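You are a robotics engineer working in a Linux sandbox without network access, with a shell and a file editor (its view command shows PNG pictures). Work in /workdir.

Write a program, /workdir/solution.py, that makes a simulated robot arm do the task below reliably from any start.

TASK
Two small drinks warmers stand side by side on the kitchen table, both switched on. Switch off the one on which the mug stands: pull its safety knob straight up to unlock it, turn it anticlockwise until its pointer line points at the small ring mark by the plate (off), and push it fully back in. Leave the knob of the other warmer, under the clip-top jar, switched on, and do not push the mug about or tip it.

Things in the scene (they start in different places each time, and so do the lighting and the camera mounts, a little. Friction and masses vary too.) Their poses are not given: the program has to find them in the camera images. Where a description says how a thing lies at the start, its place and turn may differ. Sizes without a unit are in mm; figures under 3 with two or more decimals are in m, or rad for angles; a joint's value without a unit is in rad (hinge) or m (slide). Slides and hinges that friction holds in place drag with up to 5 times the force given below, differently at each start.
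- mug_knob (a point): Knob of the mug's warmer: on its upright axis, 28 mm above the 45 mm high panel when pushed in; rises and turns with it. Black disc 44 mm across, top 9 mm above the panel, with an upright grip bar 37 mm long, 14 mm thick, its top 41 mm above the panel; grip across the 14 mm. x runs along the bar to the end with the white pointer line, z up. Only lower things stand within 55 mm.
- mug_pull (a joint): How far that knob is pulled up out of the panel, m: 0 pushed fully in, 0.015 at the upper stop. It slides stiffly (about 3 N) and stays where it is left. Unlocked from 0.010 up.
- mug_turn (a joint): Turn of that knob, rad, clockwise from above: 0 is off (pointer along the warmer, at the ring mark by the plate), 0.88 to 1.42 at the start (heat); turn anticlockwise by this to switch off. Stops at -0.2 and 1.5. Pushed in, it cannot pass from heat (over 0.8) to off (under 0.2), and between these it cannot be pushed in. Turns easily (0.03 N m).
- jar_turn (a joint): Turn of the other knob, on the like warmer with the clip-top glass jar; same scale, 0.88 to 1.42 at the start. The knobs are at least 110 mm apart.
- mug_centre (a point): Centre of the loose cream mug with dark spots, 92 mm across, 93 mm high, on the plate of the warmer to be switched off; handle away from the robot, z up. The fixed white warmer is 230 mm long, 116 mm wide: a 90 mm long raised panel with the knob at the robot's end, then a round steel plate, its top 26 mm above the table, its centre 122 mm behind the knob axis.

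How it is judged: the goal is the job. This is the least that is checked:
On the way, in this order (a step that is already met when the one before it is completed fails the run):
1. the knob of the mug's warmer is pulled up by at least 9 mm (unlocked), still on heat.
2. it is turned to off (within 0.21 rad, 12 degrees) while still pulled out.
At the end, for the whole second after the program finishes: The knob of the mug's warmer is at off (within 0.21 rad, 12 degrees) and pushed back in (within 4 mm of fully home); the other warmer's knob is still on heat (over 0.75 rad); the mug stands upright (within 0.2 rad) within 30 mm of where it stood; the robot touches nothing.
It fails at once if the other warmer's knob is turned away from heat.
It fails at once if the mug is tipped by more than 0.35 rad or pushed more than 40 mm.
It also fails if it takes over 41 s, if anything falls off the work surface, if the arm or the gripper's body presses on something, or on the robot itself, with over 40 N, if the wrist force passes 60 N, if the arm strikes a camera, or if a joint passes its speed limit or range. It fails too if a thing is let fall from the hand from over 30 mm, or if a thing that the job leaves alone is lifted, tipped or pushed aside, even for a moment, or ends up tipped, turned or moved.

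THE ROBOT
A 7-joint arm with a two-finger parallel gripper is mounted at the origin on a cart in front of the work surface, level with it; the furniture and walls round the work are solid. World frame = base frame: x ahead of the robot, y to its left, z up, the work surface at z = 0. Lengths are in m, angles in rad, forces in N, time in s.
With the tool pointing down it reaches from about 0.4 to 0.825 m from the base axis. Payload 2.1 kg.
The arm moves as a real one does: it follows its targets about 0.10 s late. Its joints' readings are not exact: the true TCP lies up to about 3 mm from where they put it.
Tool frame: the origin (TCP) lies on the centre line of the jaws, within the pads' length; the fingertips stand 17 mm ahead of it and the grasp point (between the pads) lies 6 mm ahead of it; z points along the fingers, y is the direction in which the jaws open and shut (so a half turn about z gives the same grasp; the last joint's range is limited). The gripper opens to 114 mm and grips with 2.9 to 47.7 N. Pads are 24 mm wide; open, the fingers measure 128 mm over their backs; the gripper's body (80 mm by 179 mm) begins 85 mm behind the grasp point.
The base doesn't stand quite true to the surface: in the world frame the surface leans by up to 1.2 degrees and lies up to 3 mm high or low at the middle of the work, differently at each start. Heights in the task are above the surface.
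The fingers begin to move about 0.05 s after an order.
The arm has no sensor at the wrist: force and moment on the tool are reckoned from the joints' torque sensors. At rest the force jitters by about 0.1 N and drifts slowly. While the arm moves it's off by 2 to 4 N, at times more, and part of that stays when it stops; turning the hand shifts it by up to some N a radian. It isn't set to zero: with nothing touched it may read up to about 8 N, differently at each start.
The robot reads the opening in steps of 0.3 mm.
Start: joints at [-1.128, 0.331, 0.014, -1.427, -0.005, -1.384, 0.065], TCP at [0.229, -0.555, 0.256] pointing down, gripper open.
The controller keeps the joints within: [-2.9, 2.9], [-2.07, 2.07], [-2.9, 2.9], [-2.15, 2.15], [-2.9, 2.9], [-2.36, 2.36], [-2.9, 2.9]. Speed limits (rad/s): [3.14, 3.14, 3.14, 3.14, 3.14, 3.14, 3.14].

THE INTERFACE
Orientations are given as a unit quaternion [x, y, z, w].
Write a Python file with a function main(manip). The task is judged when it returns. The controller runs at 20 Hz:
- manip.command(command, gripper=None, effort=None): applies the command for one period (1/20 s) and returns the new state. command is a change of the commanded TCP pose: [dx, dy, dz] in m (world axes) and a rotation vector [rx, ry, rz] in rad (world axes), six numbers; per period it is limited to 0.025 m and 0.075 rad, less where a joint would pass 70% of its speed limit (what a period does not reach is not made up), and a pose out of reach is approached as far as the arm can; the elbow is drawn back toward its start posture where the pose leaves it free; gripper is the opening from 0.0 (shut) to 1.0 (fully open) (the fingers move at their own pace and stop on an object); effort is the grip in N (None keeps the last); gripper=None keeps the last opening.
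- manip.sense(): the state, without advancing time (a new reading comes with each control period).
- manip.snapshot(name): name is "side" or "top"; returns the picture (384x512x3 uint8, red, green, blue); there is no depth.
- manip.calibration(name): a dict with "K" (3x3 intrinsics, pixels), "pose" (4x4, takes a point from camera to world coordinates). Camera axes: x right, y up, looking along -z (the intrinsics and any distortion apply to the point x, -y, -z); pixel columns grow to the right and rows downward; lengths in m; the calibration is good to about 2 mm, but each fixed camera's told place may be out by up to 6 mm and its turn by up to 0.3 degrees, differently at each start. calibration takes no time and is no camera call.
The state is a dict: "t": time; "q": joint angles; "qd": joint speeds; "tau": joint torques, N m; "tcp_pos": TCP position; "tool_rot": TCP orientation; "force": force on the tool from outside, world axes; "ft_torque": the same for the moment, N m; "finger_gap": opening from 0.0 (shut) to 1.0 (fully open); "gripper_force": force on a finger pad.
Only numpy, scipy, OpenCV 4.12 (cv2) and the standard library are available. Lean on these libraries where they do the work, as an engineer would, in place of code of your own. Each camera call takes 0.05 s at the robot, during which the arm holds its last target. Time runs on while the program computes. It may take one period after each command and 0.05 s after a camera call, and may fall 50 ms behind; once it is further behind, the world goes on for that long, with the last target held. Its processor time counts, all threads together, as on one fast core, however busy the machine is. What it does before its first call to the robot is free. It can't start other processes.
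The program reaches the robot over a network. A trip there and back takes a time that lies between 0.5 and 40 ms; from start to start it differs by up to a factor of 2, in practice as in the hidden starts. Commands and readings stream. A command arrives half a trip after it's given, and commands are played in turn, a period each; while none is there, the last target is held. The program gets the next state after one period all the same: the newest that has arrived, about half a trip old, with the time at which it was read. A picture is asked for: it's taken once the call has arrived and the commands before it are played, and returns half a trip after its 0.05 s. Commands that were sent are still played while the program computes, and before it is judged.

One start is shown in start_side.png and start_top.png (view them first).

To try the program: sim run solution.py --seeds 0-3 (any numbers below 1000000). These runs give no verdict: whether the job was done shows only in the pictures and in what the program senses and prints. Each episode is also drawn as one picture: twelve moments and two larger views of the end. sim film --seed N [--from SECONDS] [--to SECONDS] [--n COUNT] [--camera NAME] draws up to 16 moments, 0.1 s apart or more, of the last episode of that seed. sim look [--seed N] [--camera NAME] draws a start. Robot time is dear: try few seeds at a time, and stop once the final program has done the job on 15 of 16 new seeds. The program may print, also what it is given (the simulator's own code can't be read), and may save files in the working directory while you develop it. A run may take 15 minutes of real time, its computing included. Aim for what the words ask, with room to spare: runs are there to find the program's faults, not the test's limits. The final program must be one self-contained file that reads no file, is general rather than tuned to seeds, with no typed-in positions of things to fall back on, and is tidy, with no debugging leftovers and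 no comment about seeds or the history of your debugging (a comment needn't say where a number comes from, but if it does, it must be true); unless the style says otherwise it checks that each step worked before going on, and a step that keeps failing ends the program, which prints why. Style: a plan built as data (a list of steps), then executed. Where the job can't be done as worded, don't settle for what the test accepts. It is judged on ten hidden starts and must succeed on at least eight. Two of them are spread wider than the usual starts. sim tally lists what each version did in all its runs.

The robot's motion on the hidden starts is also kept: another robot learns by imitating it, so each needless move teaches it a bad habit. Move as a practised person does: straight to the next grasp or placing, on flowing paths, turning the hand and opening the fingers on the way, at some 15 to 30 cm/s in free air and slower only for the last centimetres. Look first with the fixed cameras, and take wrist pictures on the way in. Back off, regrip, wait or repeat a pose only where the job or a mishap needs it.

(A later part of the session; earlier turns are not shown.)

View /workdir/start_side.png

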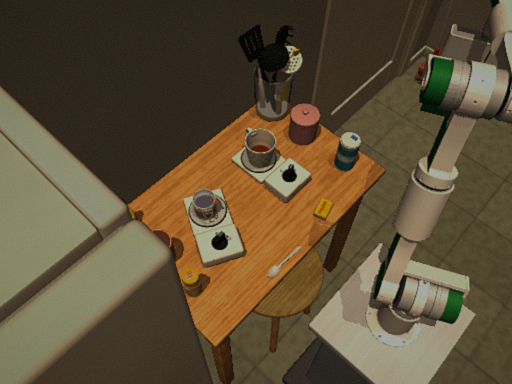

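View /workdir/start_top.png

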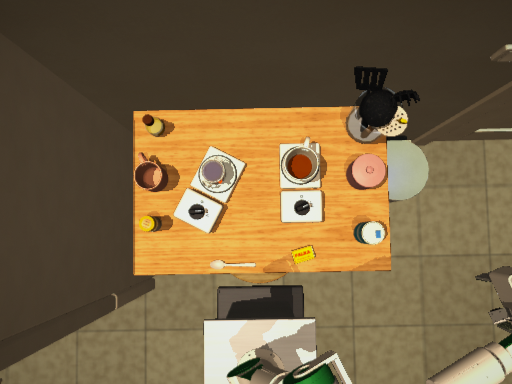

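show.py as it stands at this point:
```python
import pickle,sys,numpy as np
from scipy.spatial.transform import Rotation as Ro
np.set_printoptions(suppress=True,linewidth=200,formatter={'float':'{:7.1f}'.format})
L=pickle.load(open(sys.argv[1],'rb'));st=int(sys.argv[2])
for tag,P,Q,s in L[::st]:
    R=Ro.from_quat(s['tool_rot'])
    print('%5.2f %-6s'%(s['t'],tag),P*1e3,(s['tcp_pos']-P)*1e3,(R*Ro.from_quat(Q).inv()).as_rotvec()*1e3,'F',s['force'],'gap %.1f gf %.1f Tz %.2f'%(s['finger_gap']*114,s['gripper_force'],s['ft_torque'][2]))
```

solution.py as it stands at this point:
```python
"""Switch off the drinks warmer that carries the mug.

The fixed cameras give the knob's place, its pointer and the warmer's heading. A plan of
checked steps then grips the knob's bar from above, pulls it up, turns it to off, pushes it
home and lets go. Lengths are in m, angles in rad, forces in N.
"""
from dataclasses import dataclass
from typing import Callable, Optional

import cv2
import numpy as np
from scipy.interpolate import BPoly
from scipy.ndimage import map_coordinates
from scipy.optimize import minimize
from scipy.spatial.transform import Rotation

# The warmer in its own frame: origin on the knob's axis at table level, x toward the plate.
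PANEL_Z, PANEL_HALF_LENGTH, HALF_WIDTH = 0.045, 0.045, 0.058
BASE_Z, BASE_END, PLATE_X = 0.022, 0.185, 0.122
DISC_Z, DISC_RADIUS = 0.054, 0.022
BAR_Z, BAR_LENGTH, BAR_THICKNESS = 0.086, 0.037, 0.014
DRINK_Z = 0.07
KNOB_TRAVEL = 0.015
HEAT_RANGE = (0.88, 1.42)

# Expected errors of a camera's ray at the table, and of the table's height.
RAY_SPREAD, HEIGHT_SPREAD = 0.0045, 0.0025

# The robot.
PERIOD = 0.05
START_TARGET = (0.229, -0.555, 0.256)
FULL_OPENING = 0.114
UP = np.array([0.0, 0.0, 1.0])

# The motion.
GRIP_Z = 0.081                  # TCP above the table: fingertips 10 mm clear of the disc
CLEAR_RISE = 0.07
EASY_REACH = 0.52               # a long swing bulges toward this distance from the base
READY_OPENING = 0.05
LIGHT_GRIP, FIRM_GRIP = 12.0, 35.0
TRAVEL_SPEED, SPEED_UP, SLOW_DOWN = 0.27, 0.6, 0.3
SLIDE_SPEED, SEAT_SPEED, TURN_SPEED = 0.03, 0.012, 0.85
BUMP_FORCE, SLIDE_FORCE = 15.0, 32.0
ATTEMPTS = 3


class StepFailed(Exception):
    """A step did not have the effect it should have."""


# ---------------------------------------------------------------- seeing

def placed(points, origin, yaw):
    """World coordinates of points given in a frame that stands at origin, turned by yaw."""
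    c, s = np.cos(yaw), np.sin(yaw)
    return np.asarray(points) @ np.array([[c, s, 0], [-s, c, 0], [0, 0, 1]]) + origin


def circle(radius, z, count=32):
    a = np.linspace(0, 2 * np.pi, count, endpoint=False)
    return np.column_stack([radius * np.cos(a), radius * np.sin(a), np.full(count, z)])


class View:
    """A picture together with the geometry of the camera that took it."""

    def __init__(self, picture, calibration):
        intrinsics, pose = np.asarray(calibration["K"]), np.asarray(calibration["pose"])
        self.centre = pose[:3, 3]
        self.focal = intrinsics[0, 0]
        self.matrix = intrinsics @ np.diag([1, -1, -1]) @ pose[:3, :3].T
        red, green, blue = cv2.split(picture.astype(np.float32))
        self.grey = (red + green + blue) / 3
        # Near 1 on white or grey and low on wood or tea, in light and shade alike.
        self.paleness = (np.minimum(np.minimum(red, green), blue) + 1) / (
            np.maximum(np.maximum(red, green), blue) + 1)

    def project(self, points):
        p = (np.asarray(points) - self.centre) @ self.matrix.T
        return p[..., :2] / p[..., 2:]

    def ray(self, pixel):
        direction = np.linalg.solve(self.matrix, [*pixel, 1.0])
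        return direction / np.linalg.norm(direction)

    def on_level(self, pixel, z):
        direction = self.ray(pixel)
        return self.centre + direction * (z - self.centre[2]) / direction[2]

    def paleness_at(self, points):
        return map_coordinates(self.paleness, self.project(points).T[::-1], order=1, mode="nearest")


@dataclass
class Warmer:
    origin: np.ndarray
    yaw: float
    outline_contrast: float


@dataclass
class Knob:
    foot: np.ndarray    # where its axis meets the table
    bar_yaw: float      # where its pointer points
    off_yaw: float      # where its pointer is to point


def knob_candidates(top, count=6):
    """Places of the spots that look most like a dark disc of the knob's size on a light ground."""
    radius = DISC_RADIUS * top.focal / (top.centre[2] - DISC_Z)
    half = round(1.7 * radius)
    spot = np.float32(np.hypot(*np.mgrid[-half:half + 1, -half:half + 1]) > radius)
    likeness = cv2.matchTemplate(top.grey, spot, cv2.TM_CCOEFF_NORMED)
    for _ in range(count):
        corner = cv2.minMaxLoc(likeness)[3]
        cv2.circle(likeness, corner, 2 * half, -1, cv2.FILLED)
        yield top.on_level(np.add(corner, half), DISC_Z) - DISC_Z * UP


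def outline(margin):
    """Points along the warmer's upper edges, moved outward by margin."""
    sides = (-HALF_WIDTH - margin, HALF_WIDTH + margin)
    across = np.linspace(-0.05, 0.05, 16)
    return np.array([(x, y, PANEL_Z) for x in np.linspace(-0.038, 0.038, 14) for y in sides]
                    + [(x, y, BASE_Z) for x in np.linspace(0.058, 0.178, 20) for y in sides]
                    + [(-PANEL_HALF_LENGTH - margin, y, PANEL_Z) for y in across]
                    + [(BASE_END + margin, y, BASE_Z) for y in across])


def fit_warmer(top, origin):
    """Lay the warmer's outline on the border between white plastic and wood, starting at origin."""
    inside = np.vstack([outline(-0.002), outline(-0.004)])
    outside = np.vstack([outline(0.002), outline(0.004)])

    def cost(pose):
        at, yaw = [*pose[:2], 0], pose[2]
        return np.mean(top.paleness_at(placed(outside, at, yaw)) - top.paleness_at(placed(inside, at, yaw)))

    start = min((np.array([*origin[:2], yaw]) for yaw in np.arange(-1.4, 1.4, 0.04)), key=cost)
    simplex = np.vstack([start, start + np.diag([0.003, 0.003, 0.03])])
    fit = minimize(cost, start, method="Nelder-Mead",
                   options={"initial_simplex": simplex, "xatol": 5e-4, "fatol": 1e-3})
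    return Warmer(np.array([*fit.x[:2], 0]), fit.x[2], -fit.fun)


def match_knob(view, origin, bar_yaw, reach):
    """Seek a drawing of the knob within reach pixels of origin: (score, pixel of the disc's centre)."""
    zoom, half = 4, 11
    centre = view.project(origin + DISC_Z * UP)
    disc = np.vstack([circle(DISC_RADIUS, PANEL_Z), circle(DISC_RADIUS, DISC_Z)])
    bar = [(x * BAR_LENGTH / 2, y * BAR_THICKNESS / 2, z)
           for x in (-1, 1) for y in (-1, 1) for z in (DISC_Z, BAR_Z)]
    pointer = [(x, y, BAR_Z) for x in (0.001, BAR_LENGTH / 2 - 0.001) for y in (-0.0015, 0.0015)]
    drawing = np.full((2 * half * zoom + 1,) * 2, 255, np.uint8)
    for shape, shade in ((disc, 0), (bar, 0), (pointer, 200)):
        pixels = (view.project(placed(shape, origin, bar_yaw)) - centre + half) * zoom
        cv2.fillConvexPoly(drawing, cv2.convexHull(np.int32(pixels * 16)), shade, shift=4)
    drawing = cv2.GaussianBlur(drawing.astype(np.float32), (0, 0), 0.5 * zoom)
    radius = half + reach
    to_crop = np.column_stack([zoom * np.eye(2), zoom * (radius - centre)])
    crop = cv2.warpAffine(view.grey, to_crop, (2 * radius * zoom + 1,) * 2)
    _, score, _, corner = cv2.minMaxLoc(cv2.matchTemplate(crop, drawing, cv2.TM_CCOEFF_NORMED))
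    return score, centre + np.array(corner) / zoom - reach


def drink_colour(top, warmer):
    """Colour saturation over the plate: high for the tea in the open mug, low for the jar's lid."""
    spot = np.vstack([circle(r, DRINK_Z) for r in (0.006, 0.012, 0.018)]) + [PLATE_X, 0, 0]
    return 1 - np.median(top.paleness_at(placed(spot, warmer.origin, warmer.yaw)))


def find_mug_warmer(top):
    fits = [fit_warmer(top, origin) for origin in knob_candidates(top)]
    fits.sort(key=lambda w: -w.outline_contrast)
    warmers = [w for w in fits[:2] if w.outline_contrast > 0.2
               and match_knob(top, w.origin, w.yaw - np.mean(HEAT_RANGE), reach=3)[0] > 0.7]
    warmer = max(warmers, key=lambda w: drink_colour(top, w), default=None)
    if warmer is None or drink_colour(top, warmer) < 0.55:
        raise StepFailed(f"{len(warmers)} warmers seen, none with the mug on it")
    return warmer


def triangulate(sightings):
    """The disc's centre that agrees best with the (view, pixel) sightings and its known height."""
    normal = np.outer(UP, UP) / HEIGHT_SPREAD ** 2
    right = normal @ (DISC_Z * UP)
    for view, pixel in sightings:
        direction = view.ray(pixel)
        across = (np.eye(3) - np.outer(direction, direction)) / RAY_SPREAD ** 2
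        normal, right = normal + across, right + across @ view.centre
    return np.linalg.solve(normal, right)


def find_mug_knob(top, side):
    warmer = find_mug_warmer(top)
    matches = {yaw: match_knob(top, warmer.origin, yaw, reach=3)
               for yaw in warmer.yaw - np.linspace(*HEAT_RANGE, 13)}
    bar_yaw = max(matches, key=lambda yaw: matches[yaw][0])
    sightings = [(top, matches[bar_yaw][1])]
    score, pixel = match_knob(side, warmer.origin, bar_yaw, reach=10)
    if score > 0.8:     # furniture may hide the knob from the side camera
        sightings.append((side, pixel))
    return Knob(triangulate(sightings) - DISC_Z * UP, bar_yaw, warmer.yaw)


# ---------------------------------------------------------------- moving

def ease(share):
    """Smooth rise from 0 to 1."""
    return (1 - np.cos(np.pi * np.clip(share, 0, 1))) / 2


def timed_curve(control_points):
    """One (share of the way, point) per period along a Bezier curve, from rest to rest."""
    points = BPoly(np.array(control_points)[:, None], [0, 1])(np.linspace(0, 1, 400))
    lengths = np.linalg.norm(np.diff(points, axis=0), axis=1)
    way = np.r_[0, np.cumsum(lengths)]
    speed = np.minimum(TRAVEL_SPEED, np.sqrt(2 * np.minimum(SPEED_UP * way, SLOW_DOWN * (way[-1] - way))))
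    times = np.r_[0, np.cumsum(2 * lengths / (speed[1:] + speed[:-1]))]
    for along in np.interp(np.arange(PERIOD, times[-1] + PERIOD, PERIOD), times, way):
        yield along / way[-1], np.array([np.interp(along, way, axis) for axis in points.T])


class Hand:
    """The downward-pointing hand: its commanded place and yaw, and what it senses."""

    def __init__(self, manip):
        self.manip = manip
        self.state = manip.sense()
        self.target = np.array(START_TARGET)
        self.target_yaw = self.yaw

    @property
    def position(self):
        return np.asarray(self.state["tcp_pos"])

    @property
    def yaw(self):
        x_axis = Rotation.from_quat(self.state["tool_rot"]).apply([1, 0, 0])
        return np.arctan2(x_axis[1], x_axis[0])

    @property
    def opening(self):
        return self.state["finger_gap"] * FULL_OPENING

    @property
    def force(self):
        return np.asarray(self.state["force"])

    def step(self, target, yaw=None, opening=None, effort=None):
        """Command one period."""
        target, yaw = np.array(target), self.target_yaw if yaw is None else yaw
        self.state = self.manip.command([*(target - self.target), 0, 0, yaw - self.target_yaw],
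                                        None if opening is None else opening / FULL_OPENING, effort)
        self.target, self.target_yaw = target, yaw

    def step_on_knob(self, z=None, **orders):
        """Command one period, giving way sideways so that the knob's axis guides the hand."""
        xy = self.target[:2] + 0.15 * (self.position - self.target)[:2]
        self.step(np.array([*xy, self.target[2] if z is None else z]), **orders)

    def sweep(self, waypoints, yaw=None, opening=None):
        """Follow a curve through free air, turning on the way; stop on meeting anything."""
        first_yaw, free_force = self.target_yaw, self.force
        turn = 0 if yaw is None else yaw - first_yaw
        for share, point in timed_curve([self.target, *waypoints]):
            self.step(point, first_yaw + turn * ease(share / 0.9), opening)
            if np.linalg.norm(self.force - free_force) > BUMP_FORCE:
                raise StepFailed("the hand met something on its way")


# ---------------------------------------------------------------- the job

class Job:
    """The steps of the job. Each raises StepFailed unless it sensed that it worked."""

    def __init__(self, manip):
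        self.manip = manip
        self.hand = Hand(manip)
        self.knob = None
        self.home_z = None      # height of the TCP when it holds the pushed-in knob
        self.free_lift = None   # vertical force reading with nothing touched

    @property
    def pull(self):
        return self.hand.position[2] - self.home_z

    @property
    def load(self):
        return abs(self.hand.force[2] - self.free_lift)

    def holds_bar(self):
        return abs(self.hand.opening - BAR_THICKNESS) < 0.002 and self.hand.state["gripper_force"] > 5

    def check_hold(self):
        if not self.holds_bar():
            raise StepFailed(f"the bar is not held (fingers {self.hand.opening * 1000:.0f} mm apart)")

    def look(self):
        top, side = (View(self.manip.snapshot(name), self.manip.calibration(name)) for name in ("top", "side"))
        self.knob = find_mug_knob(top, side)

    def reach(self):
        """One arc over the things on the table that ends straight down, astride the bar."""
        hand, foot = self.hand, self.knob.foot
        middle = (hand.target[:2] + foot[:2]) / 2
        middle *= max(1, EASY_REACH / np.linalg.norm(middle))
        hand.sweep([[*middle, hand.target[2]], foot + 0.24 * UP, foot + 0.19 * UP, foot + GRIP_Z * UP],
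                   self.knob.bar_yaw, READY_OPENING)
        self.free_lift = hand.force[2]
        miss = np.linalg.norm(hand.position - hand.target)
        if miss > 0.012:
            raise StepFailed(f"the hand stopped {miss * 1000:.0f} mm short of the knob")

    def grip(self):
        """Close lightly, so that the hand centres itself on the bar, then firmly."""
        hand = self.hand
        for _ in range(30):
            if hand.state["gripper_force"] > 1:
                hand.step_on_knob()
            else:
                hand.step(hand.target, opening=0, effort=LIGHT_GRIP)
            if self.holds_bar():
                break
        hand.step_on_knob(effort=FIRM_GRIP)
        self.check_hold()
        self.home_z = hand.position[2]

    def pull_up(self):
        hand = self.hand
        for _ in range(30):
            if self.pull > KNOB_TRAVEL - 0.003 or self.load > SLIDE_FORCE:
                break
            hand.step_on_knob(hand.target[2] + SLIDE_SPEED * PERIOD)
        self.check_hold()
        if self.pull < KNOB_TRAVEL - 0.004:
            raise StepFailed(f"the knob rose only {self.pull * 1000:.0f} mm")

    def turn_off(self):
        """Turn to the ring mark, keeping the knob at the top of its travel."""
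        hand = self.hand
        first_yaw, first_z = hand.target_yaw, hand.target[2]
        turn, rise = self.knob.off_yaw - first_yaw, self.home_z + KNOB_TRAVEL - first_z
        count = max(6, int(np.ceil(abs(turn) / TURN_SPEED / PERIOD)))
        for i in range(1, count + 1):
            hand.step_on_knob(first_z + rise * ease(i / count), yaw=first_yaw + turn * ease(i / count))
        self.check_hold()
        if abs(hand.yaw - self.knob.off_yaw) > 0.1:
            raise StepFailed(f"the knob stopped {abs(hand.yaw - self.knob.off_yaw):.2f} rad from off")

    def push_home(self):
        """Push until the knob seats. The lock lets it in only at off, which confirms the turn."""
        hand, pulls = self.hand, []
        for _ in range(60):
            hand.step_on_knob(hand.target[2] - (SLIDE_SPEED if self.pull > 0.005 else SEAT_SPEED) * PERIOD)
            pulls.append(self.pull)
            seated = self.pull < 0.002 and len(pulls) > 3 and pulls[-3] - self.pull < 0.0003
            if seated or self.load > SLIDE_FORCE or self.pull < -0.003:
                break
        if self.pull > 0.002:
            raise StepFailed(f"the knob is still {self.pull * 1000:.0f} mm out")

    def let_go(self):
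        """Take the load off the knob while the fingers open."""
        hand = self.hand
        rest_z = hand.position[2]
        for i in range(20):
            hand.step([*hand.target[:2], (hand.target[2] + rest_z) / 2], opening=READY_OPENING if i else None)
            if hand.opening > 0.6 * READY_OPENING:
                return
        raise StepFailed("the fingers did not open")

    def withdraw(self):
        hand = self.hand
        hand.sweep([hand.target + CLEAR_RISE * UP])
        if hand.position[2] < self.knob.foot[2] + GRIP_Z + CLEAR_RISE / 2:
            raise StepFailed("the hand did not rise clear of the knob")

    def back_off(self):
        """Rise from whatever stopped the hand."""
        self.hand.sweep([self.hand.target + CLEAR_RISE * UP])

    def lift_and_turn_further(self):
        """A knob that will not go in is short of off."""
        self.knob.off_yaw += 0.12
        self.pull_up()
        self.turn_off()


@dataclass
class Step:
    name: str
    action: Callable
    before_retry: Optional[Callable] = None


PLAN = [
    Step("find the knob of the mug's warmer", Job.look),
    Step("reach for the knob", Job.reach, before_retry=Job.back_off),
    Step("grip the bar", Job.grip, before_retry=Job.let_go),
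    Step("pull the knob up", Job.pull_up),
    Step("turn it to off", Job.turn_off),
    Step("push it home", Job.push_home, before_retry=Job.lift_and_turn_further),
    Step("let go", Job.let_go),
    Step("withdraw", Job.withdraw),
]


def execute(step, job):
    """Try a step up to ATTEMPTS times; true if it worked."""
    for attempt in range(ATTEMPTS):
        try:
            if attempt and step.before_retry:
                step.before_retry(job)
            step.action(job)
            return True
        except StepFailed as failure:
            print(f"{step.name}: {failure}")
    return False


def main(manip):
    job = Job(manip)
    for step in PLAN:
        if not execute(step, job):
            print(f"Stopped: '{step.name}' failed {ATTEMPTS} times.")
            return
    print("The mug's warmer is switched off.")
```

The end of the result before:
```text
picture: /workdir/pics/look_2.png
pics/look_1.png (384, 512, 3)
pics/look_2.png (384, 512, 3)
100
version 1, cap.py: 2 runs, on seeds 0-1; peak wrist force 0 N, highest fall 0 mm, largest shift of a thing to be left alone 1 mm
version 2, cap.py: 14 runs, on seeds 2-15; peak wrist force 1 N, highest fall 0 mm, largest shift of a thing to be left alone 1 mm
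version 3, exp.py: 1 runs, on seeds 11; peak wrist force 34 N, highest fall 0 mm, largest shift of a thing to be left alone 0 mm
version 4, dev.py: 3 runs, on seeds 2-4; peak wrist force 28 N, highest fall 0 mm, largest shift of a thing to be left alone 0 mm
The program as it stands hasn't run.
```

```bash
cd /workdir; cat > t4.py <<'E'
import pickle,glob,cv2,numpy as np
from solution import *
cs=[pickle.load(open(f,'rb'))['top'][1] for f in glob.glob('data/cap_*.pkl')]
pose=np.mean([c['pose'] for c in cs],0);u,_,vt=np.linalg.svd(pose[:3,:3]);pose[:3,:3]=u@vt
cal=dict(K=cs[0]['K'],pose=pose);R=[];T=[]
for f in sorted(glob.glob('looks/*.png')):
    im=cv2.imread(f);top=View(im[...,::-1].copy(),cal)
    fits=sorted([fit_warmer(top,o) for o in knob_candidates(top)],key=lambda w:-w.outline_contrast)
    w=find_mug_warmer(top)
    # table's left edge as reference against camera mount variation
    row=int(top.project(w.origin)[1]);wood=(top.paleness[row-3:row+3].mean(0)<.5)&(top.grey[row-3:row+3].mean(0)>70)
    edge=top.on_level((np.argmax(wood),row),0)[1]
    d=sorted(drink_colour(top,x) for x in fits[:2])
    R.append([int(f[6:9]),*w.origin[:2],w.yaw,edge-w.origin[1],fits[1].outline_contrast,fits[2].outline_contrast,*d,min(match_knob(top,x.origin,x.yaw-1.15,3)[0] for x in fits[:2])])
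    c=np.int32(top.project(placed([[.06,0,.04]],w.origin,w.yaw))[0]);T.append(cv2.resize(im[c[1]-55:c[1]+45,c[0]-50:c[0]+50],None,fx=1.4,fy=1.4))
R=np.array(R);np.set_printoptions(suppress=True,precision=3,linewidth=200)
print('seed x y yaw toedge c2 c3 jar mug match');print(R.min(0));print(R.max(0))
print(R[np.argsort(-R[:,2])[:8]]);print(R[np.argsort(R[:,2])[:4]]);print(R[np.argsort(R[:,1])[[0,1,-2,-1]]]);print(R[np.argsort(R[:,3])[[0,1,-2,-1]]])
cv2.imwrite('/tmp/a.png',np.vstack([np.hstack(T[i:i+10]) for i in range(0,100,10)]))
E
python t4.py
```

View /tmp/a.png

```text
seed x y yaw toedge c2 c3 jar mug match
[100.      0.37   -0.233  -0.567   0.109   0.232   0.018   0.149   0.672   0.901]
[199.      0.569   0.241   0.629   0.576   0.495   0.257   0.428   0.994   0.977]
[[143.      0.395   0.241  -0.023   0.109   0.305   0.037   0.332   0.84    0.949]
 [198.      0.434   0.23    0.231   0.128   0.359   0.044   0.279   0.986   0.946]
 [169.      0.405   0.216   0.409   0.145   0.38    0.059   0.23    0.835   0.975]
 [121.      0.487   0.201  -0.222   0.176   0.284   0.152   0.319   0.849   0.947]
 [100.      0.445   0.193  -0.531   0.189   0.349   0.038   0.212   0.818   0.966]
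 [167.      0.37    0.191  -0.226   0.17    0.373   0.133   0.24    0.994   0.963]
 [122.      0.541   0.184  -0.079   0.193   0.379   0.06    0.276   0.83    0.972]
 [104.      0.421   0.183   0.333   0.164   0.43    0.069   0.282   0.971   0.97 ]]
[[148.      0.396  -0.233   0.164   0.571   0.364   0.085   0.24    0.993   0.96 ]
 [178.      0.379  -0.196   0.324   0.571   0.397   0.048   0.193   0.992   0.972]
 [196.      0.481  -0.195   0.252   0.531   0.399   0.069   0.233   0.852   0.965]
 [115.      0.399  -0.194   0.477   0.544   0.388   0.192   0.247   0.994   0.962]]
[[167.      0.37    0.191  -0.226   0.17    0.373   0.133   0.24    0.994   0.963]
 [172.      0.376  -0.19    0.016   0.576   0.323   0.043   0.217   0.993   0.973]
 [179.      0.565   0.113  -0.392   0.252   0.3     0.027   0.368   0.985   0.959]
 [135.      0.569   0.007   0.327   0.345   0.313   0.033   0.403   0.852   0.953]]
[[193.      0.45   -0.192  -0.567   0.571   0.391   0.028   0.213   0.838   0.973]
 [100.      0.445   0.193  -0.531   0.189   0.349   0.038   0.212   0.818   0.966]
 [111.      0.505   0.122   0.547   0.22    0.355   0.069   0.428   0.947   0.957]
 [138.      0.41    0.177   0.629   0.19    0.366   0.048   0.318   0.808   0.963]]
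```

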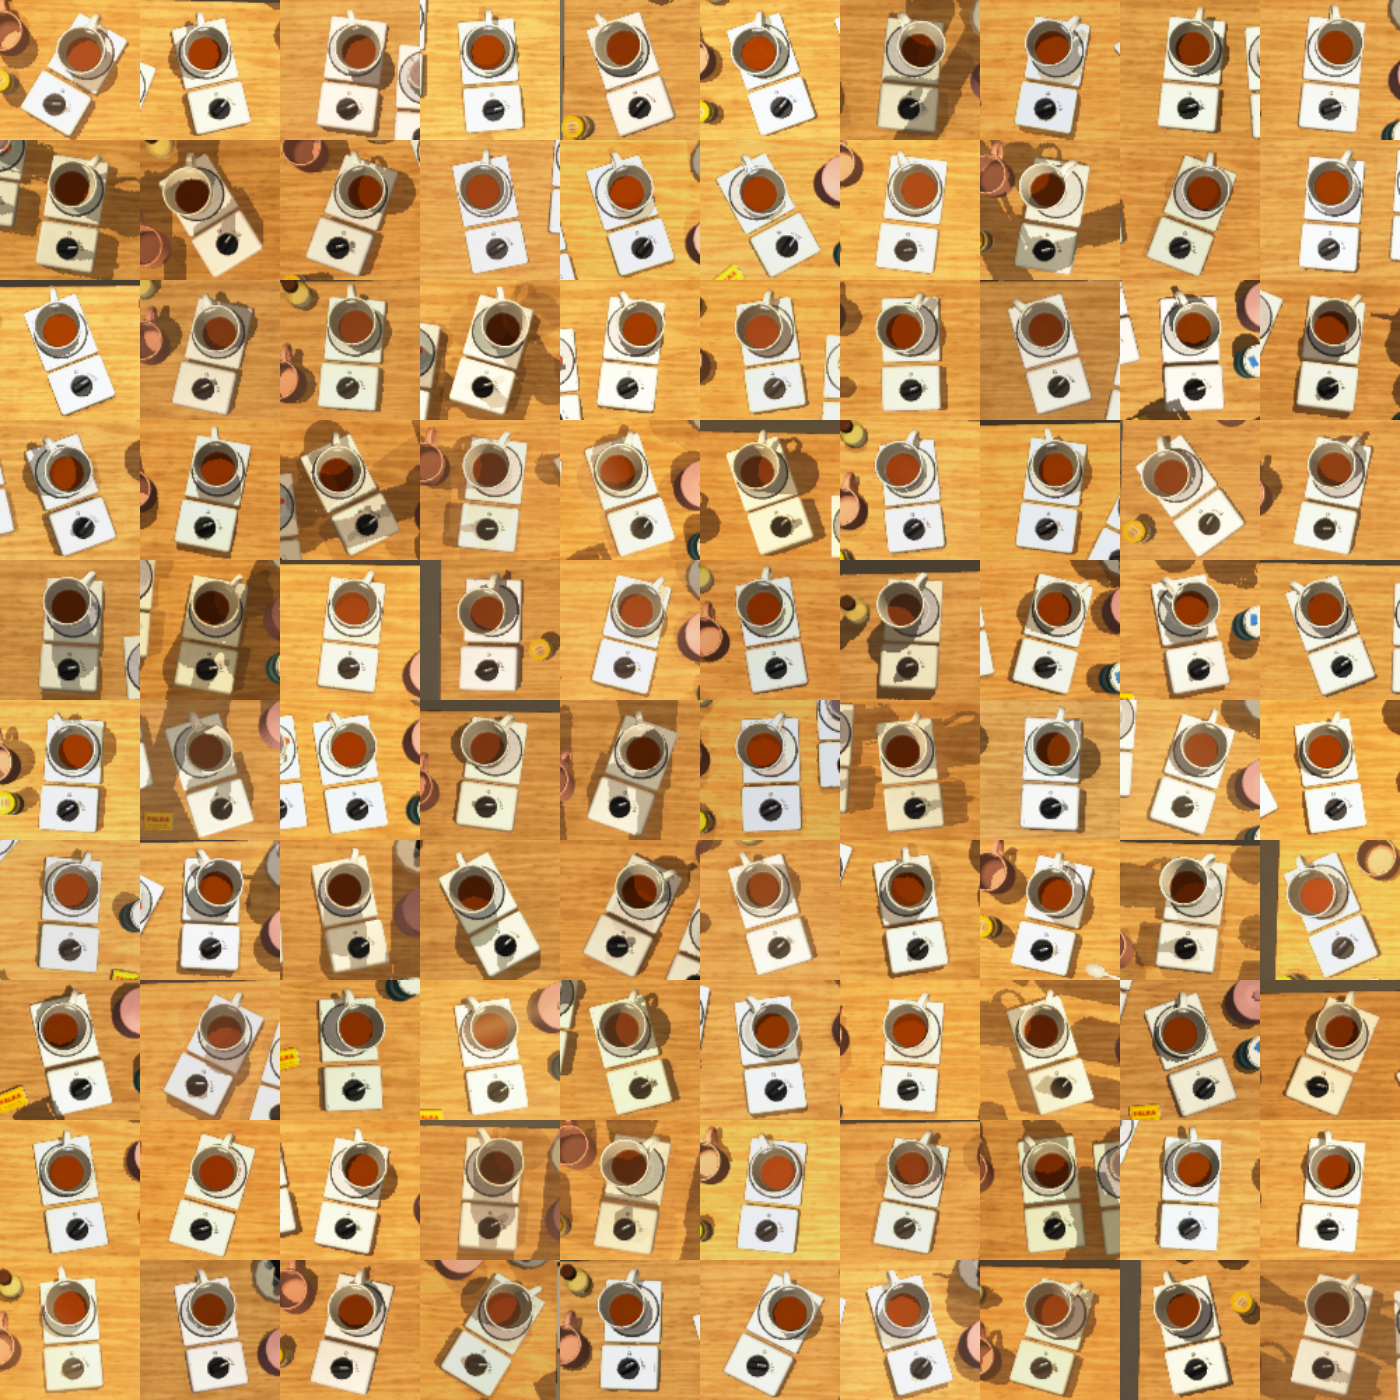

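```bash
cd /workdir; python - <<'E'
s=open('solution.py').read()
def rep(a,b):
    global s
    assert s.count(a)==1,a
    s=s.replace(a,b)
a=s.index('def find_mug_warmer');b=s.index('def triangulate')
s=s[:a]+'''def find_mug_warmer(top):
    """Of the two places that look most like a warmer with its knob, the one under the mug."""
    def likeness(warmer):
        knob_score, _ = match_knob(top, warmer.origin, warmer.yaw - np.mean(HEAT_RANGE), reach=3)
        return warmer.outline_contrast + knob_score

    fits = sorted((fit_warmer(top, origin) for origin in knob_candidates(top)), key=likeness)
    warmers = sorted((w for w in fits[-2:] if likeness(w) > 1.0), key=lambda w: drink_colour(top, w))
    colours = [drink_colour(top, w) for w in warmers]
    to_beat = colours[0] if len(warmers) == 2 else JAR_COLOUR
    if not warmers or colours[-1] < to_beat + 0.12:
        raise StepFailed(f"{len(warmers)} warmers seen, none clearly with the mug on it")
    return warmers[-1]


'''+s[b:]
rep('''DRINK_Z = 0.07
''','''DRINK_Z = 0.07
JAR_COLOUR = 0.45               # upper end of the colour saturation of the jar's lid
''')
rep('''        self.target_yaw = self.yaw
''','''        self.target_yaw = self.yaw
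        self.tare()
''')
rep('''        return np.asarray(self.state["force"])
''','''        return self.state["force"] - self.force_bias

    def tare(self):
        """Take the present force reading as that of a hand that touches nothing."""
        self.force_bias = np.array(self.state["force"])
''')
rep('''        xy = self.target[:2] + 0.15 * (self.position - self.target)[:2]
        self.step(np.array([*xy, self.target[2] if z is None else z]), **orders)''',
'''        x, y, _ = self.target + FOLLOW_GAIN * (self.position - self.target) + YIELD_GAIN * self.force
        self.step([x, y, self.target[2] if z is None else z], **orders)''')
rep('''        first_yaw, free_force = self.target_yaw, self.force
        turn = 0''','''        first_yaw, first_force = self.target_yaw, self.force
        turn = 0''')
rep('self.force - free_force','self.force - first_force')
rep('''BUMP_FORCE, SLIDE''','''FOLLOW_GAIN, YIELD_GAIN = 0.15, 7e-5    # per period: share of the sideways error, m per N
BUMP_FORCE, SLIDE''')
rep('''        self.free_lift = None   # vertical force reading with nothing touched
''','')
rep('''    @property
    def load(self):
        return abs(self.hand.force[2] - self.free_lift)

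''','')
rep("        self.free_lift = hand.force[2]\n","        hand.tare()\n")
rep("0.003 or self.load > SLIDE_FORCE","0.003 or hand.force[2] < -SLIDE_FORCE")
rep("seated or self.load > SLIDE_FORCE","seated or hand.force[2] > SLIDE_FORCE")
rep("self.home_z + KNOB_TRAVEL - first_z","self.home_z + KNOB_TRAVEL - 0.001 - first_z")
rep('''ease(i / count))
        self.check_hold()
''','''ease(i / count))
            self.check_hold()
            if hand.target_yaw - hand.yaw > 0.3:
                break
''')
rep('Step("turn it to off", Job.turn_off)','Step("turn it to off", Job.turn_off, before_retry=Job.pull_up)')
rep('''        target, yaw = np.array(target), self.target_yaw if yaw is None else yaw
''','''        target = np.array(target)
        yaw = self.target_yaw if yaw is None else yaw
''')
open('solution.py','w').write(s)
E
cat >> t4.py <<'E'
L=[]
for f in sorted(glob.glob('looks/*.png')):
    top=View(cv2.imread(f)[...,::-1].copy(),cal)
    L.append(sorted([w.outline_contrast+match_knob(top,w.origin,w.yaw-1.15,3)[0] for w in (fit_warmer(top,o) for o in knob_candidates(top))])[-3:])
print(np.min(L,0),np.max(L,0),np.sort(np.array(L)[:,0])[-5:])
E
python t4.py | sed -n '1,3p;$p'; cat solution.py tail.py > dev.py; for s in 143 148 167 138 135 193; do sim run dev.py --seeds $s | grep -v -e printed -e '1 run'; done
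```

```text
seed x y yaw toedge c2 c3 jar mug match
[100.      0.37   -0.233  -0.567   0.109   0.232   0.018   0.149   0.672   0.901]
[199.      0.569   0.241   0.629   0.576   0.495   0.257   0.428   0.994   0.977]
[0.605 1.182 1.2  ] [0.928 1.461 1.538] [0.832 0.838 0.847 0.873 0.928]
seed 143: ran (10.47 s, 0.07 s of it while the program computed)
  peaks (forces smoothed over 0.04 s; joint_speed as a share of its limit): {'wrist_N': 26.46, 'joint_speed': 0.41}
    The mug's warmer is switched off.
    734b9e foot [0.379 0.251 0.   ] off -0.04 turn 1.28 grip err [ 0.9 -0.2 -1. ] pull in turn 14.1..15.4 seated -0.4 gap 14.1
seed 143 drawn, picture: /workdir/pics/film_21_143.png
seed 148: ran (8.64 s, 0.07 s of it while the program computed)
  peaks (forces smoothed over 0.04 s; joint_speed as a share of its limit): {'wrist_N': 21.69, 'joint_speed': 0.41}
    The mug's warmer is switched off.
    f59b40 foot [ 0.389 -0.226  0.   ] off 0.18 turn 1.28 grip err [ 0.9  1.1 -1.3] pull in turn 15.2..15.3 seated -0.3 gap 14.1
seed 148 drawn, picture: /workdir/pics/film_22_148.png
seed 167: ran (9.94 s, 0.07 s of it while the program computed)
  peaks (forces smoothed over 0.04 s; joint_speed as a share of its limit): {'wrist_N': 23.32, 'joint_speed': 0.41}
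    The mug's warmer is switched off.
    c3ef63 foot [ 0.378  0.191 -0.   ] off -0.19 turn 1.15 grip err [-1.8 -1.  -0.9] pull in turn 14.9..15.4 seated -0.3 gap 14.1
seed 167 drawn, picture: /workdir/pics/film_23_167.png
seed 138: ran (10.17 s, 0.08 s of it while the program computed)
  peaks (forces smoothed over 0.04 s; joint_speed as a share of its limit): {'wrist_N': 26.96, 'joint_speed': 0.41}
    The mug's warmer is switched off.
    30e911 foot [ 0.419  0.167 -0.001] off 0.65 turn 1.19 grip err [ 1.4  4.2 -0.8] pull in turn 15.0..15.3 seated -0.4 gap 14.1
seed 138 drawn, picture: /workdir/pics/film_24_138.png
seed 135: ran (9.82 s, 0.07 s of it while the program computed)
  peaks (forces smoothed over 0.04 s; joint_speed as a share of its limit): {'wrist_N': 23.42, 'joint_speed': 0.39}
    The mug's warmer is switched off.
    fca49f foot [ 0.553  0.01  -0.   ] off 0.35 turn 1.15 grip err [ 0.6  3.3 -1.3] pull in turn 15.0..15.4 seated -0.3 gap 14.1
seed 135 drawn, picture: /workdir/pics/film_25_135.png
seed 193: ran (8.76 s, 0.07 s of it while the program computed)
  peaks (forces smoothed over 0.04 s; joint_speed as a share of its limit): {'wrist_N': 22.68, 'joint_speed': 0.41}
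    The mug's warmer is switched off.
    a0546f foot [ 0.45  -0.211  0.   ] off -0.54 turn 1.06 grip err [ 0.9  0.7 -1.1] pull in turn 14.3..15.3 seated -0.4 gap 14.1
seed 193 drawn, picture: /workdir/pics/film_26_193.png
```

View /workdir/pics/film_21_143.png

View /workdir/pics/film_22_148.png

```bash
cd /workdir; sim tally | tail -3; python show.py data/log_734b9e.pkl 2 | tail -n +30
cat > ends.py <<'E'
import pickle,glob,sys,os
from solution import *
T=[]
for f in sorted(glob.glob('data/end_*.pkl'),key=os.path.getmtime):
    a,b,k=pickle.load(open(f,'rb'));v0,v1=View(*a['side']),View(*b['side'])
    _,px=match_knob(v0,k['foot'],k['bar_yaw'],8);o=v0.on_level(px,DISC_Z)-DISC_Z*UP
    ts=np.arange(-.6,1.5,.03);r=[match_knob(v1,o,k['off_yaw']-t,2) for t in ts];i=np.argmax([x[0] for x in r])
    print(f[9:15],'end turn %.2f score %.2f'%(ts[i],r[i][0]),(r[i][1]-px).round(1))
    c=v0.project(placed([[.04,0,.06]],o,k['off_yaw']))[0];M=np.column_stack([3*np.eye(2),3*(40-c)])
    T.append(np.hstack([cv2.warpAffine((255*(x['side'][0][...,::-1]/255.)**.7).astype(np.uint8),M,(240,240),flags=cv2.INTER_CUBIC) for x in(a,b)]))
while len(T)%3:T.append(T[0]*0)
cv2.imwrite('/tmp/a.png',np.vstack([np.hstack(T[i:i+3]) for i in range(0,len(T),3)]))
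E
python ends.py
```

View /tmp/a.png

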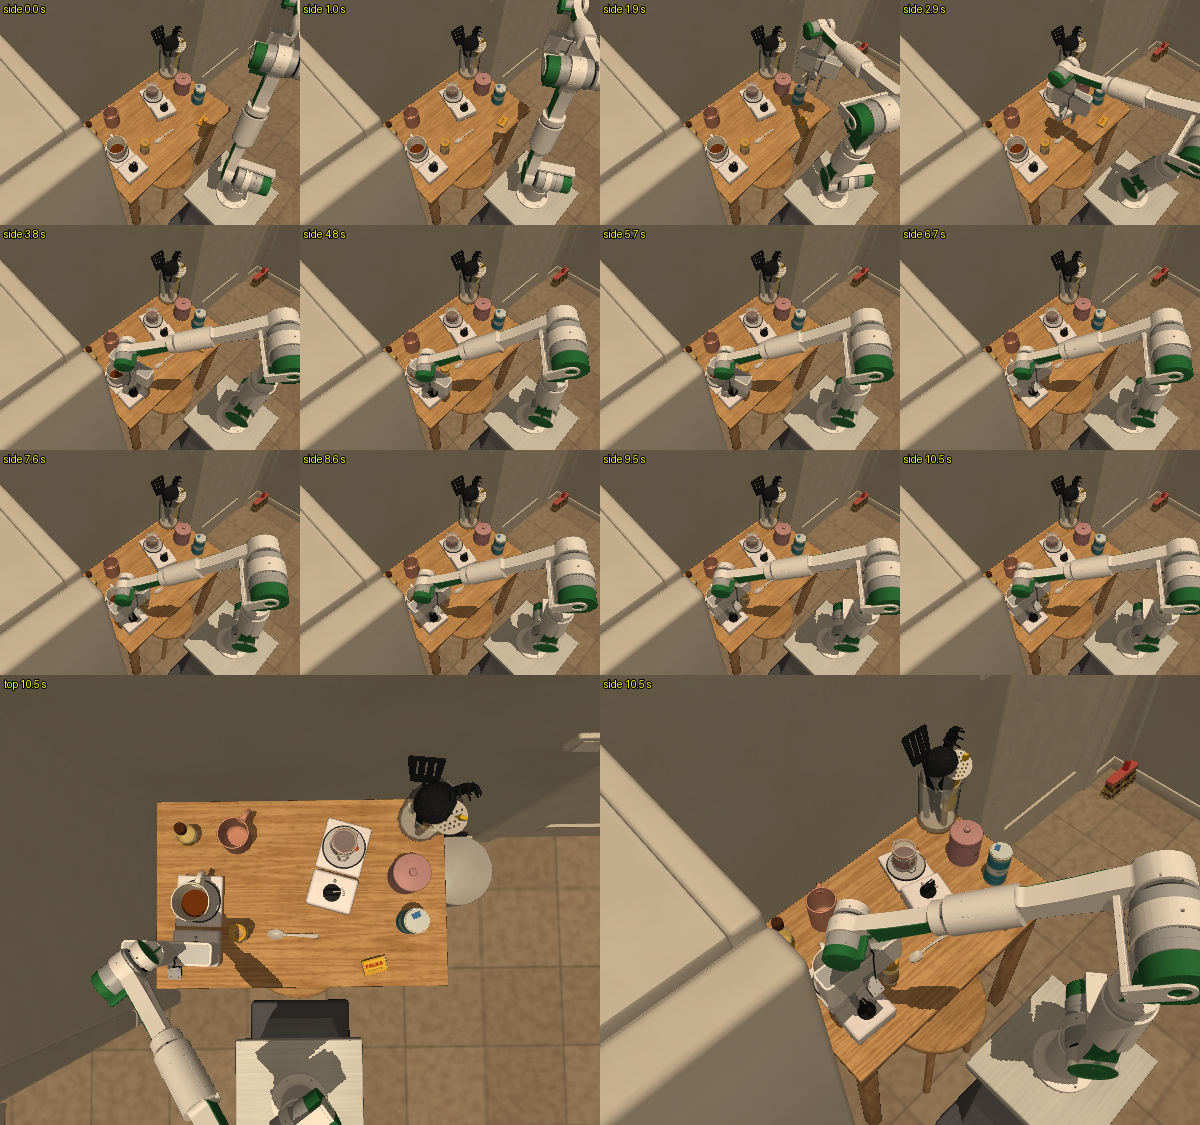

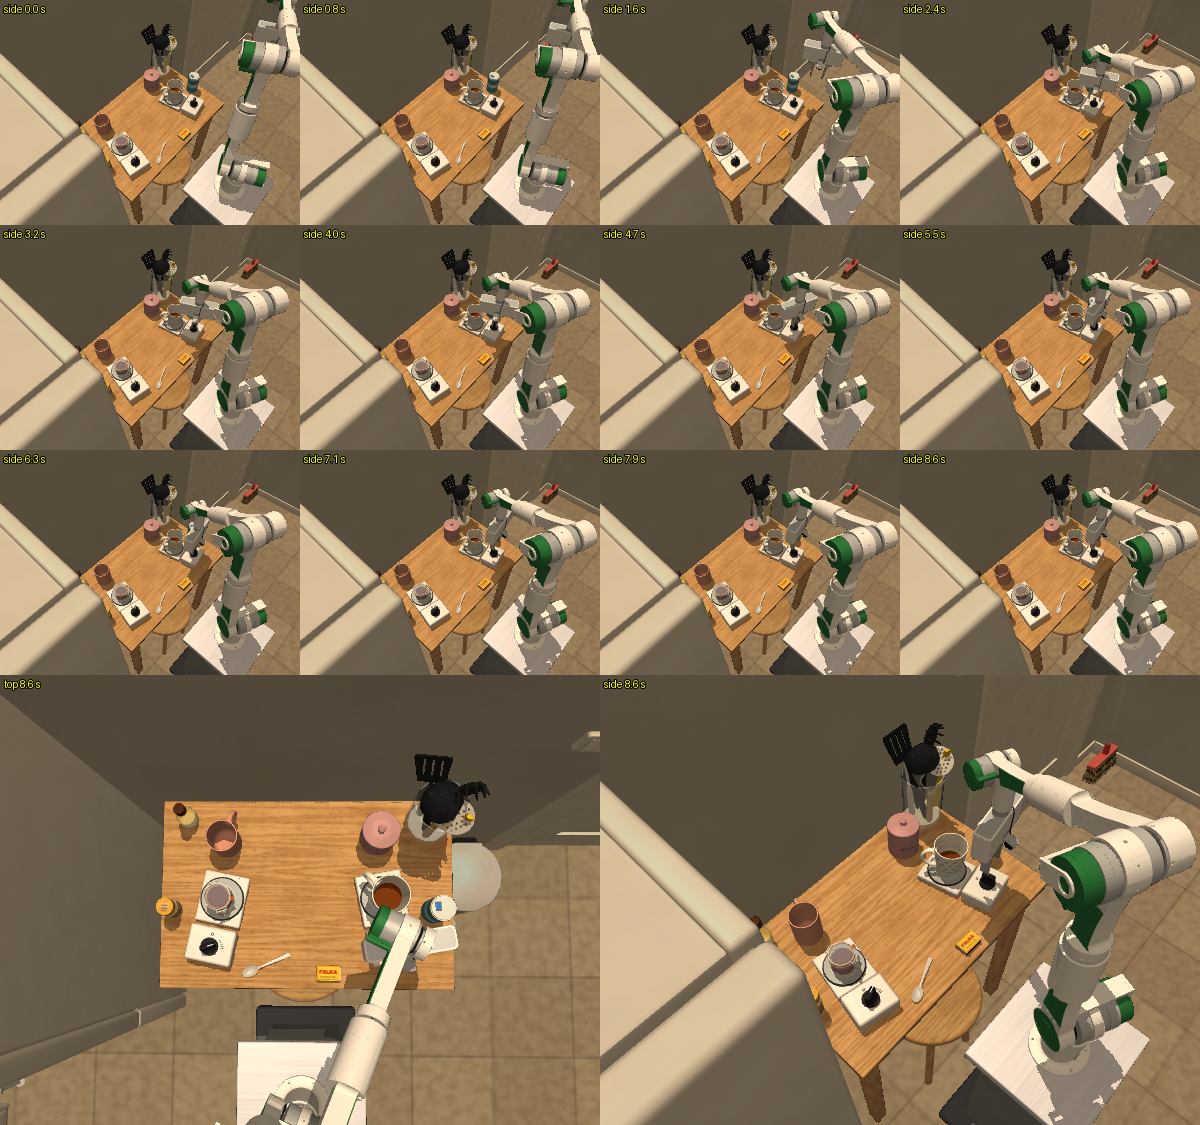

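```text
version 4, dev.py: 3 runs, on seeds 2-4; peak wrist force 28 N, highest fall 0 mm, largest shift of a thing to be left alone 0 mm
version 5, dev.py: 6 runs, on seeds 135,138,143,148,167,193; peak wrist force 27 N, highest fall 0 mm, largest shift of a thing to be left alone 0 mm
The program as it stands hasn't run.
 3.25 reach  [  388.8   146.4   208.1] [    0.5   -23.8     7.5] [    0.3    -3.9     0.5] F [   -0.4    -1.4    -3.8] gap 50.0 gf 0.0 Tz 0.02
 3.35 reach  [  387.1   172.0   199.8] [    0.3   -23.6     8.6] [   -0.1    -2.8    -0.3] F [    1.0    -1.5    -3.6] gap 50.0 gf 0.0 Tz 0.06
 3.45 reach  [  385.2   196.7   189.1] [    0.2   -23.1    10.5] [   -0.5    -1.9    -1.0] F [    0.3    -0.6    -1.6] gap 50.0 gf 0.0 Tz 0.02
 3.55 reach  [  383.0   218.8   175.1] [    0.7   -20.5    13.9] [   -0.1    -2.5    -1.6] F [    1.3    -1.6    -2.1] gap 50.0 gf 0.0 Tz 0.10
 3.65 reach  [  381.1   235.0   158.4] [    1.2   -14.3    17.6] [    1.6    -4.4    -1.5] F [    2.0     1.8    -2.7] gap 50.0 gf 0.0 Tz 0.07
 3.75 reach  [  379.8   244.4   140.4] [    0.6    -7.6    19.0] [    1.6    -4.4    -0.5] F [    1.3     0.4    -1.8] gap 50.0 gf 0.0 Tz 0.06
 3.85 reach  [  379.2   248.7   123.5] [   -0.7    -1.4    18.1] [    2.2    -3.7     1.6] F [    1.5    -0.3    -1.0] gap 50.0 gf 0.0 Tz 0.10
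 3.95 reach  [  378.9   250.2   109.2] [   -1.2     1.4    15.8] [    1.9    -3.2     1.3] F [    1.0    -0.5    -2.1] gap 50.0 gf 0.0 Tz 0.06
 4.05 reach  [  378.8   250.7    97.8] [   -1.3     2.5    12.9] [    1.7    -3.0     0.7] F [    1.1    -0.5    -1.0] gap 50.0 gf 0.0 Tz 0.07
 4.15 reach  [  378.8   250.8    89.4] [   -1.0     2.5     9.7] [    1.5    -2.7     0.7] F [    0.6    -0.7    -2.4] gap 50.0 gf 0.0 Tz 0.05
 4.25 reach  [  378.8   250.8    84.0] [   -0.6     1.6     6.2] [    0.9    -1.7    -0.8] F [    1.1    -0.5    -3.2] gap 50.0 gf 0.0 Tz 0.05
 4.35 reach  [  378.8   250.8    81.8] [   -0.0     0.4     2.6] [    0.2    -0.9    -3.3] F [    1.7    -0.0    -2.7] gap 50.0 gf 0.0 Tz 0.07
 4.45 grip   [  378.8   250.8    81.4] [    0.5    -1.1     0.3] [   -0.9    -0.6    -6.2] F [    0.8     1.0    -1.2] gap 50.0 gf 0.0 Tz 0.01
 4.55 grip   [  378.8   250.8    81.4] [    0.0    -2.4    -1.1] [   -2.6     0.8    -6.7] F [    1.3     1.6    -2.3] gap 42.5 gf 0.0 Tz 0.02
 4.65 grip   [  378.8   250.8    81.4] [   -1.1    -2.2    -1.7] [   -3.4     2.6    -4.9] F [    2.3     1.9    -3.1] gap 29.9 gf 0.0 Tz 0.07
 4.75 grip   [  378.8   250.8    81.4] [   -0.1    -0.4    -1.2] [   -2.0    -1.5     1.4] F [    3.8     1.7    -4.9] gap 16.4 gf 0.3 Tz 0.04
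 4.85 grip   [  379.0   250.9    81.4] [    0.7    -0.3    -1.0] [    0.0    -2.2     4.0] F [    3.2     1.9    -6.4] gap 14.1 gf 34.9 Tz 0.05
 4.95 pull_u [  379.5   251.0    84.4] [    0.3    -0.4    -3.9] [    1.3    -0.6    -1.0] F [    4.2     2.4   -13.5] gap 14.1 gf 35.0 Tz 0.06
 5.05 pull_u [  380.0   251.1    87.4] [   -0.2    -0.6    -5.5] [    0.4     0.6    -1.4] F [    5.4     1.8   -15.9] gap 14.1 gf 35.0 Tz 0.09
 5.15 pull_u [  380.4   251.2    90.4] [   -0.6    -0.6    -6.1] [   -1.3     3.1    -1.9] F [    5.1     2.4   -16.3] gap 14.1 gf 35.0 Tz 0.06
 5.25 pull_u [  380.7   251.1    93.4] [   -0.9    -0.6    -6.1] [   -2.3     4.5    -2.3] F [    3.9     1.7   -17.0] gap 14.1 gf 35.0 Tz 0.03
 5.35 pull_u [  380.8   251.1    96.4] [   -1.0    -0.6    -5.5] [   -2.5     4.4    -2.5] F [    4.0     1.5   -18.4] gap 14.1 gf 35.0 Tz 0.06
 5.45 turn_o [  380.9   251.0    97.8] [   -1.1    -0.6    -3.4] [   -2.6     4.0    -5.7] F [    3.6     1.4   -19.5] gap 14.1 gf 35.0 Tz 0.06
 5.55 turn_o [  380.9   250.9    97.8] [   -1.1    -0.5    -2.2] [   -1.9     3.2   -31.0] F [    4.2     1.5   -25.5] gap 14.1 gf 35.0 Tz 0.03
 5.65 turn_o [  381.0   250.9    97.6] [   -1.3    -0.6    -2.0] [   -1.2     2.2   -56.0] F [    6.3     1.7   -28.4] gap 14.1 gf 35.0 Tz 0.02
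 5.75 turn_o [  381.3   250.9    97.4] [   -1.4    -0.6    -1.7] [   -0.6     1.3   -78.6] F [    6.5     1.9   -30.3] gap 14.1 gf 35.0 Tz 0.01
 5.85 turn_o [  381.7   251.0    97.2] [   -1.7    -0.6    -1.5] [   -0.3     0.8   -98.5] F [    8.0     0.5   -29.4] gap 14.1 gf 35.0 Tz 0.09
 5.95 turn_o [  382.0   250.9    96.9] [   -1.9    -0.4    -1.2] [   -0.5     1.1  -114.4] F [    6.1     2.3   -28.9] gap 14.1 gf 35.0 Tz -0.01
 6.05 turn_o [  382.0   251.0    96.5] [   -1.8    -0.4    -0.9] [   -0.5     1.1  -126.3] F [    5.3     1.9   -26.6] gap 14.1 gf 35.0 Tz -0.01
 6.15 turn_o [  382.1   250.9    96.2] [   -1.7    -0.3    -0.5] [   -0.2     0.9  -133.9] F [    4.5     2.7   -24.9] gap 14.1 gf 35.0 Tz -0.03
 6.25 turn_o [  382.1   251.0    95.8] [   -1.5    -0.2    -0.2] [    0.2     0.5  -136.4] F [    3.3     0.9   -24.5] gap 14.1 gf 35.0 Tz -0.10
 6.35 turn_o [  381.9   251.1    95.5] [   -1.2    -0.2     0.1] [    0.5     0.2  -133.6] F [    4.0     3.6   -23.4] gap 14.1 gf 35.0 Tz 0.01
 6.45 turn_o [  382.0   251.3    95.2] [   -1.2    -0.2     0.4] [    0.7    -0.1  -125.9] F [    2.2     2.3   -24.1] gap 14.1 gf 35.0 Tz -0.08
 6.55 turn_o [  381.9   251.4    94.9] [   -1.0    -0.1     0.7] [    0.7    -0.4  -113.2] F [    3.6     2.8   -21.4] gap 14.1 gf 35.0 Tz 0.03
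 6.65 turn_o [  381.8   251.6    94.7] [   -0.9    -0.1     0.9] [    1.0    -0.5   -96.4] F [    2.5     2.9   -19.2] gap 14.1 gf 35.0 Tz 0.03
 6.75 turn_o [  381.8   251.7    94.5] [   -0.8    -0.1     1.1] [    0.8    -0.7   -75.3] F [    1.8     1.7   -18.0] gap 14.1 gf 35.0 Tz -0.02
 6.85 turn_o [  381.6   251.8    94.4] [   -0.6    -0.1     1.2] [    0.6    -1.0   -51.8] F [    0.8     1.6   -17.9] gap 14.1 gf 35.0 Tz -0.06
 6.95 turn_o [  381.5   251.8    94.4] [   -0.5    -0.1     1.2] [    0.7    -1.3   -26.7] F [    0.7     1.0   -19.0] gap 14.1 gf 35.0 Tz -0.08
 7.05 push_h [  381.3   251.8    91.4] [   -0.2     0.0     4.1] [   -0.0    -0.9   -10.0] F [   -2.3    -1.0   -10.3] gap 14.1 gf 35.0 Tz -0.13
 7.15 push_h [  380.6   251.5    88.4] [    0.5     0.3     6.9] [   -2.1     0.4    -5.3] F [   -5.3    -1.0     5.3] gap 14.1 gf 35.0 Tz -0.11
 7.25 push_h [  379.9   251.3    85.4] [    1.3     0.7     8.4] [   -2.3     0.2    -4.7] F [   -6.5    -3.4     8.5] gap 14.1 gf 35.0 Tz -0.09
 7.35 push_h [  379.2   250.9    82.4] [    1.9     1.1     9.1] [   -1.7    -0.5    -4.9] F [   -6.8    -3.7    10.1] gap 14.1 gf 35.0 Tz -0.09
 7.45 push_h [  378.7   250.6    79.4] [    2.4     1.4     9.3] [   -0.8    -1.7    -4.8] F [   -5.3    -4.4    11.0] gap 14.1 gf 35.0 Tz -0.10
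 7.55 push_h [  378.5   250.4    76.4] [    2.6     1.6     9.5] [   -0.1    -2.7    -4.8] F [   -5.5    -2.6    11.2] gap 14.1 gf 35.0 Tz -0.07
 7.65 push_h [  378.4   250.4    74.3] [    2.7     1.7     8.7] [    0.4    -3.2    -4.7] F [   -4.9    -2.3    10.9] gap 14.1 gf 35.0 Tz -0.03
 7.75 push_h [  378.4   250.4    73.1] [    2.7     1.7     7.9] [    0.5    -3.4    -4.7] F [   -4.2    -2.9    10.9] gap 14.1 gf 35.0 Tz -0.05
 7.85 push_h [  378.4   250.4    71.9] [    2.7     1.7     8.2] [    0.3    -3.4    -4.6] F [   -5.5    -2.7    17.0] gap 14.1 gf 35.0 Tz -0.05
 7.95 let_go [  378.4   250.5    75.6] [    2.7     1.7     4.4] [   -0.5    -4.5    -3.0] F [   -6.5    -3.3    23.1] gap 14.1 gf 35.0 Tz -0.07
 8.05 let_go [  378.4   250.5    78.9] [    1.8     2.2     0.6] [    2.3    -2.8     1.2] F [   -1.7     1.5    -4.7] gap 16.1 gf 0.0 Tz 0.01
 8.15 let_go [  378.4   250.5    79.7] [    0.8     4.9     0.1] [    4.7    -3.7     6.5] F [   -1.0     0.8    -4.1] gap 27.6 gf 0.0 Tz -0.03
 8.25 withdr [  378.4   250.5    80.6] [   -0.8     4.7    -0.6] [    2.5    -1.5     8.2] F [   -1.3     0.0    -2.3] gap 40.8 gf 0.0 Tz -0.04
 8.35 withdr [  378.4   250.5    86.6] [   -0.9     2.5    -6.0] [    0.2     0.8     4.1] F [   -0.9     1.5    -4.0] gap 48.8 gf 0.0 Tz 0.03
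 8.45 withdr [  378.4   250.5    98.6] [   -0.9     1.3   -12.4] [   -1.3     2.2     1.5] F [   -2.0     1.7    -3.9] gap 50.0 gf 0.0 Tz 0.00
 8.55 withdr [  378.4   250.5   114.3] [   -0.5     0.8   -15.8] [   -1.1     1.7    -0.1] F [   -0.3     1.2    -3.9] gap 50.0 gf 0.0 Tz 0.03
 8.65 withdr [  378.4   250.5   127.4] [    0.1     1.0   -13.6] [   -0.1     0.2    -0.5] F [   -0.7     2.3    -4.6] gap 50.0 gf 0.0 Tz 0.06
 8.75 withdr [  378.4   250.5   137.5] [    0.3     1.0   -10.5] [    0.4    -0.5    -0.7] F [   -1.1     2.3    -4.8] gap 50.0 gf 0.0 Tz 0.05
 8.85 withdr [  378.4   250.5   144.6] [    0.2     0.8    -7.5] [    0.4    -0.5    -1.2] F [   -0.3     1.4    -4.2] gap 50.0 gf 0.0 Tz 0.04
 8.95 withdr [  378.4   250.5   148.7] [    0.2     0.7    -4.7] [    0.3    -0.4    -1.5] F [   -0.3     3.6    -4.5] gap 50.0 gf 0.0 Tz 0.14
 9.05 withdr [  378.4   250.5   149.9] [    0.2     0.6    -1.8] [    0.2    -0.3    -1.8] F [   -0.5     1.3    -5.7] gap 50.0 gf 0.0 Tz 0.03
4db5bf end turn 0.18 score 0.73 [-0.5 -0.5]
1ffb2c end turn -0.33 score 0.84 [0.5 0.2]
9925b2 end turn 1.23 score 0.90 [-0.  -0.8]
734b9e end turn -0.27 score 0.79 [-0. -1.]
f59b40 end turn 0.45 score 0.92 [ 0.3 -0.2]
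c3ef63 end turn -0.12 score 0.85 [0.2 0.7]
30e911 end turn 0.15 score 0.70 [0.  0.5]
fca49f end turn 0.33 score 0.91 [-0.2  0. ]
a0546f end turn -0.12 score 0.92 [ 0.2 -0.3]
```

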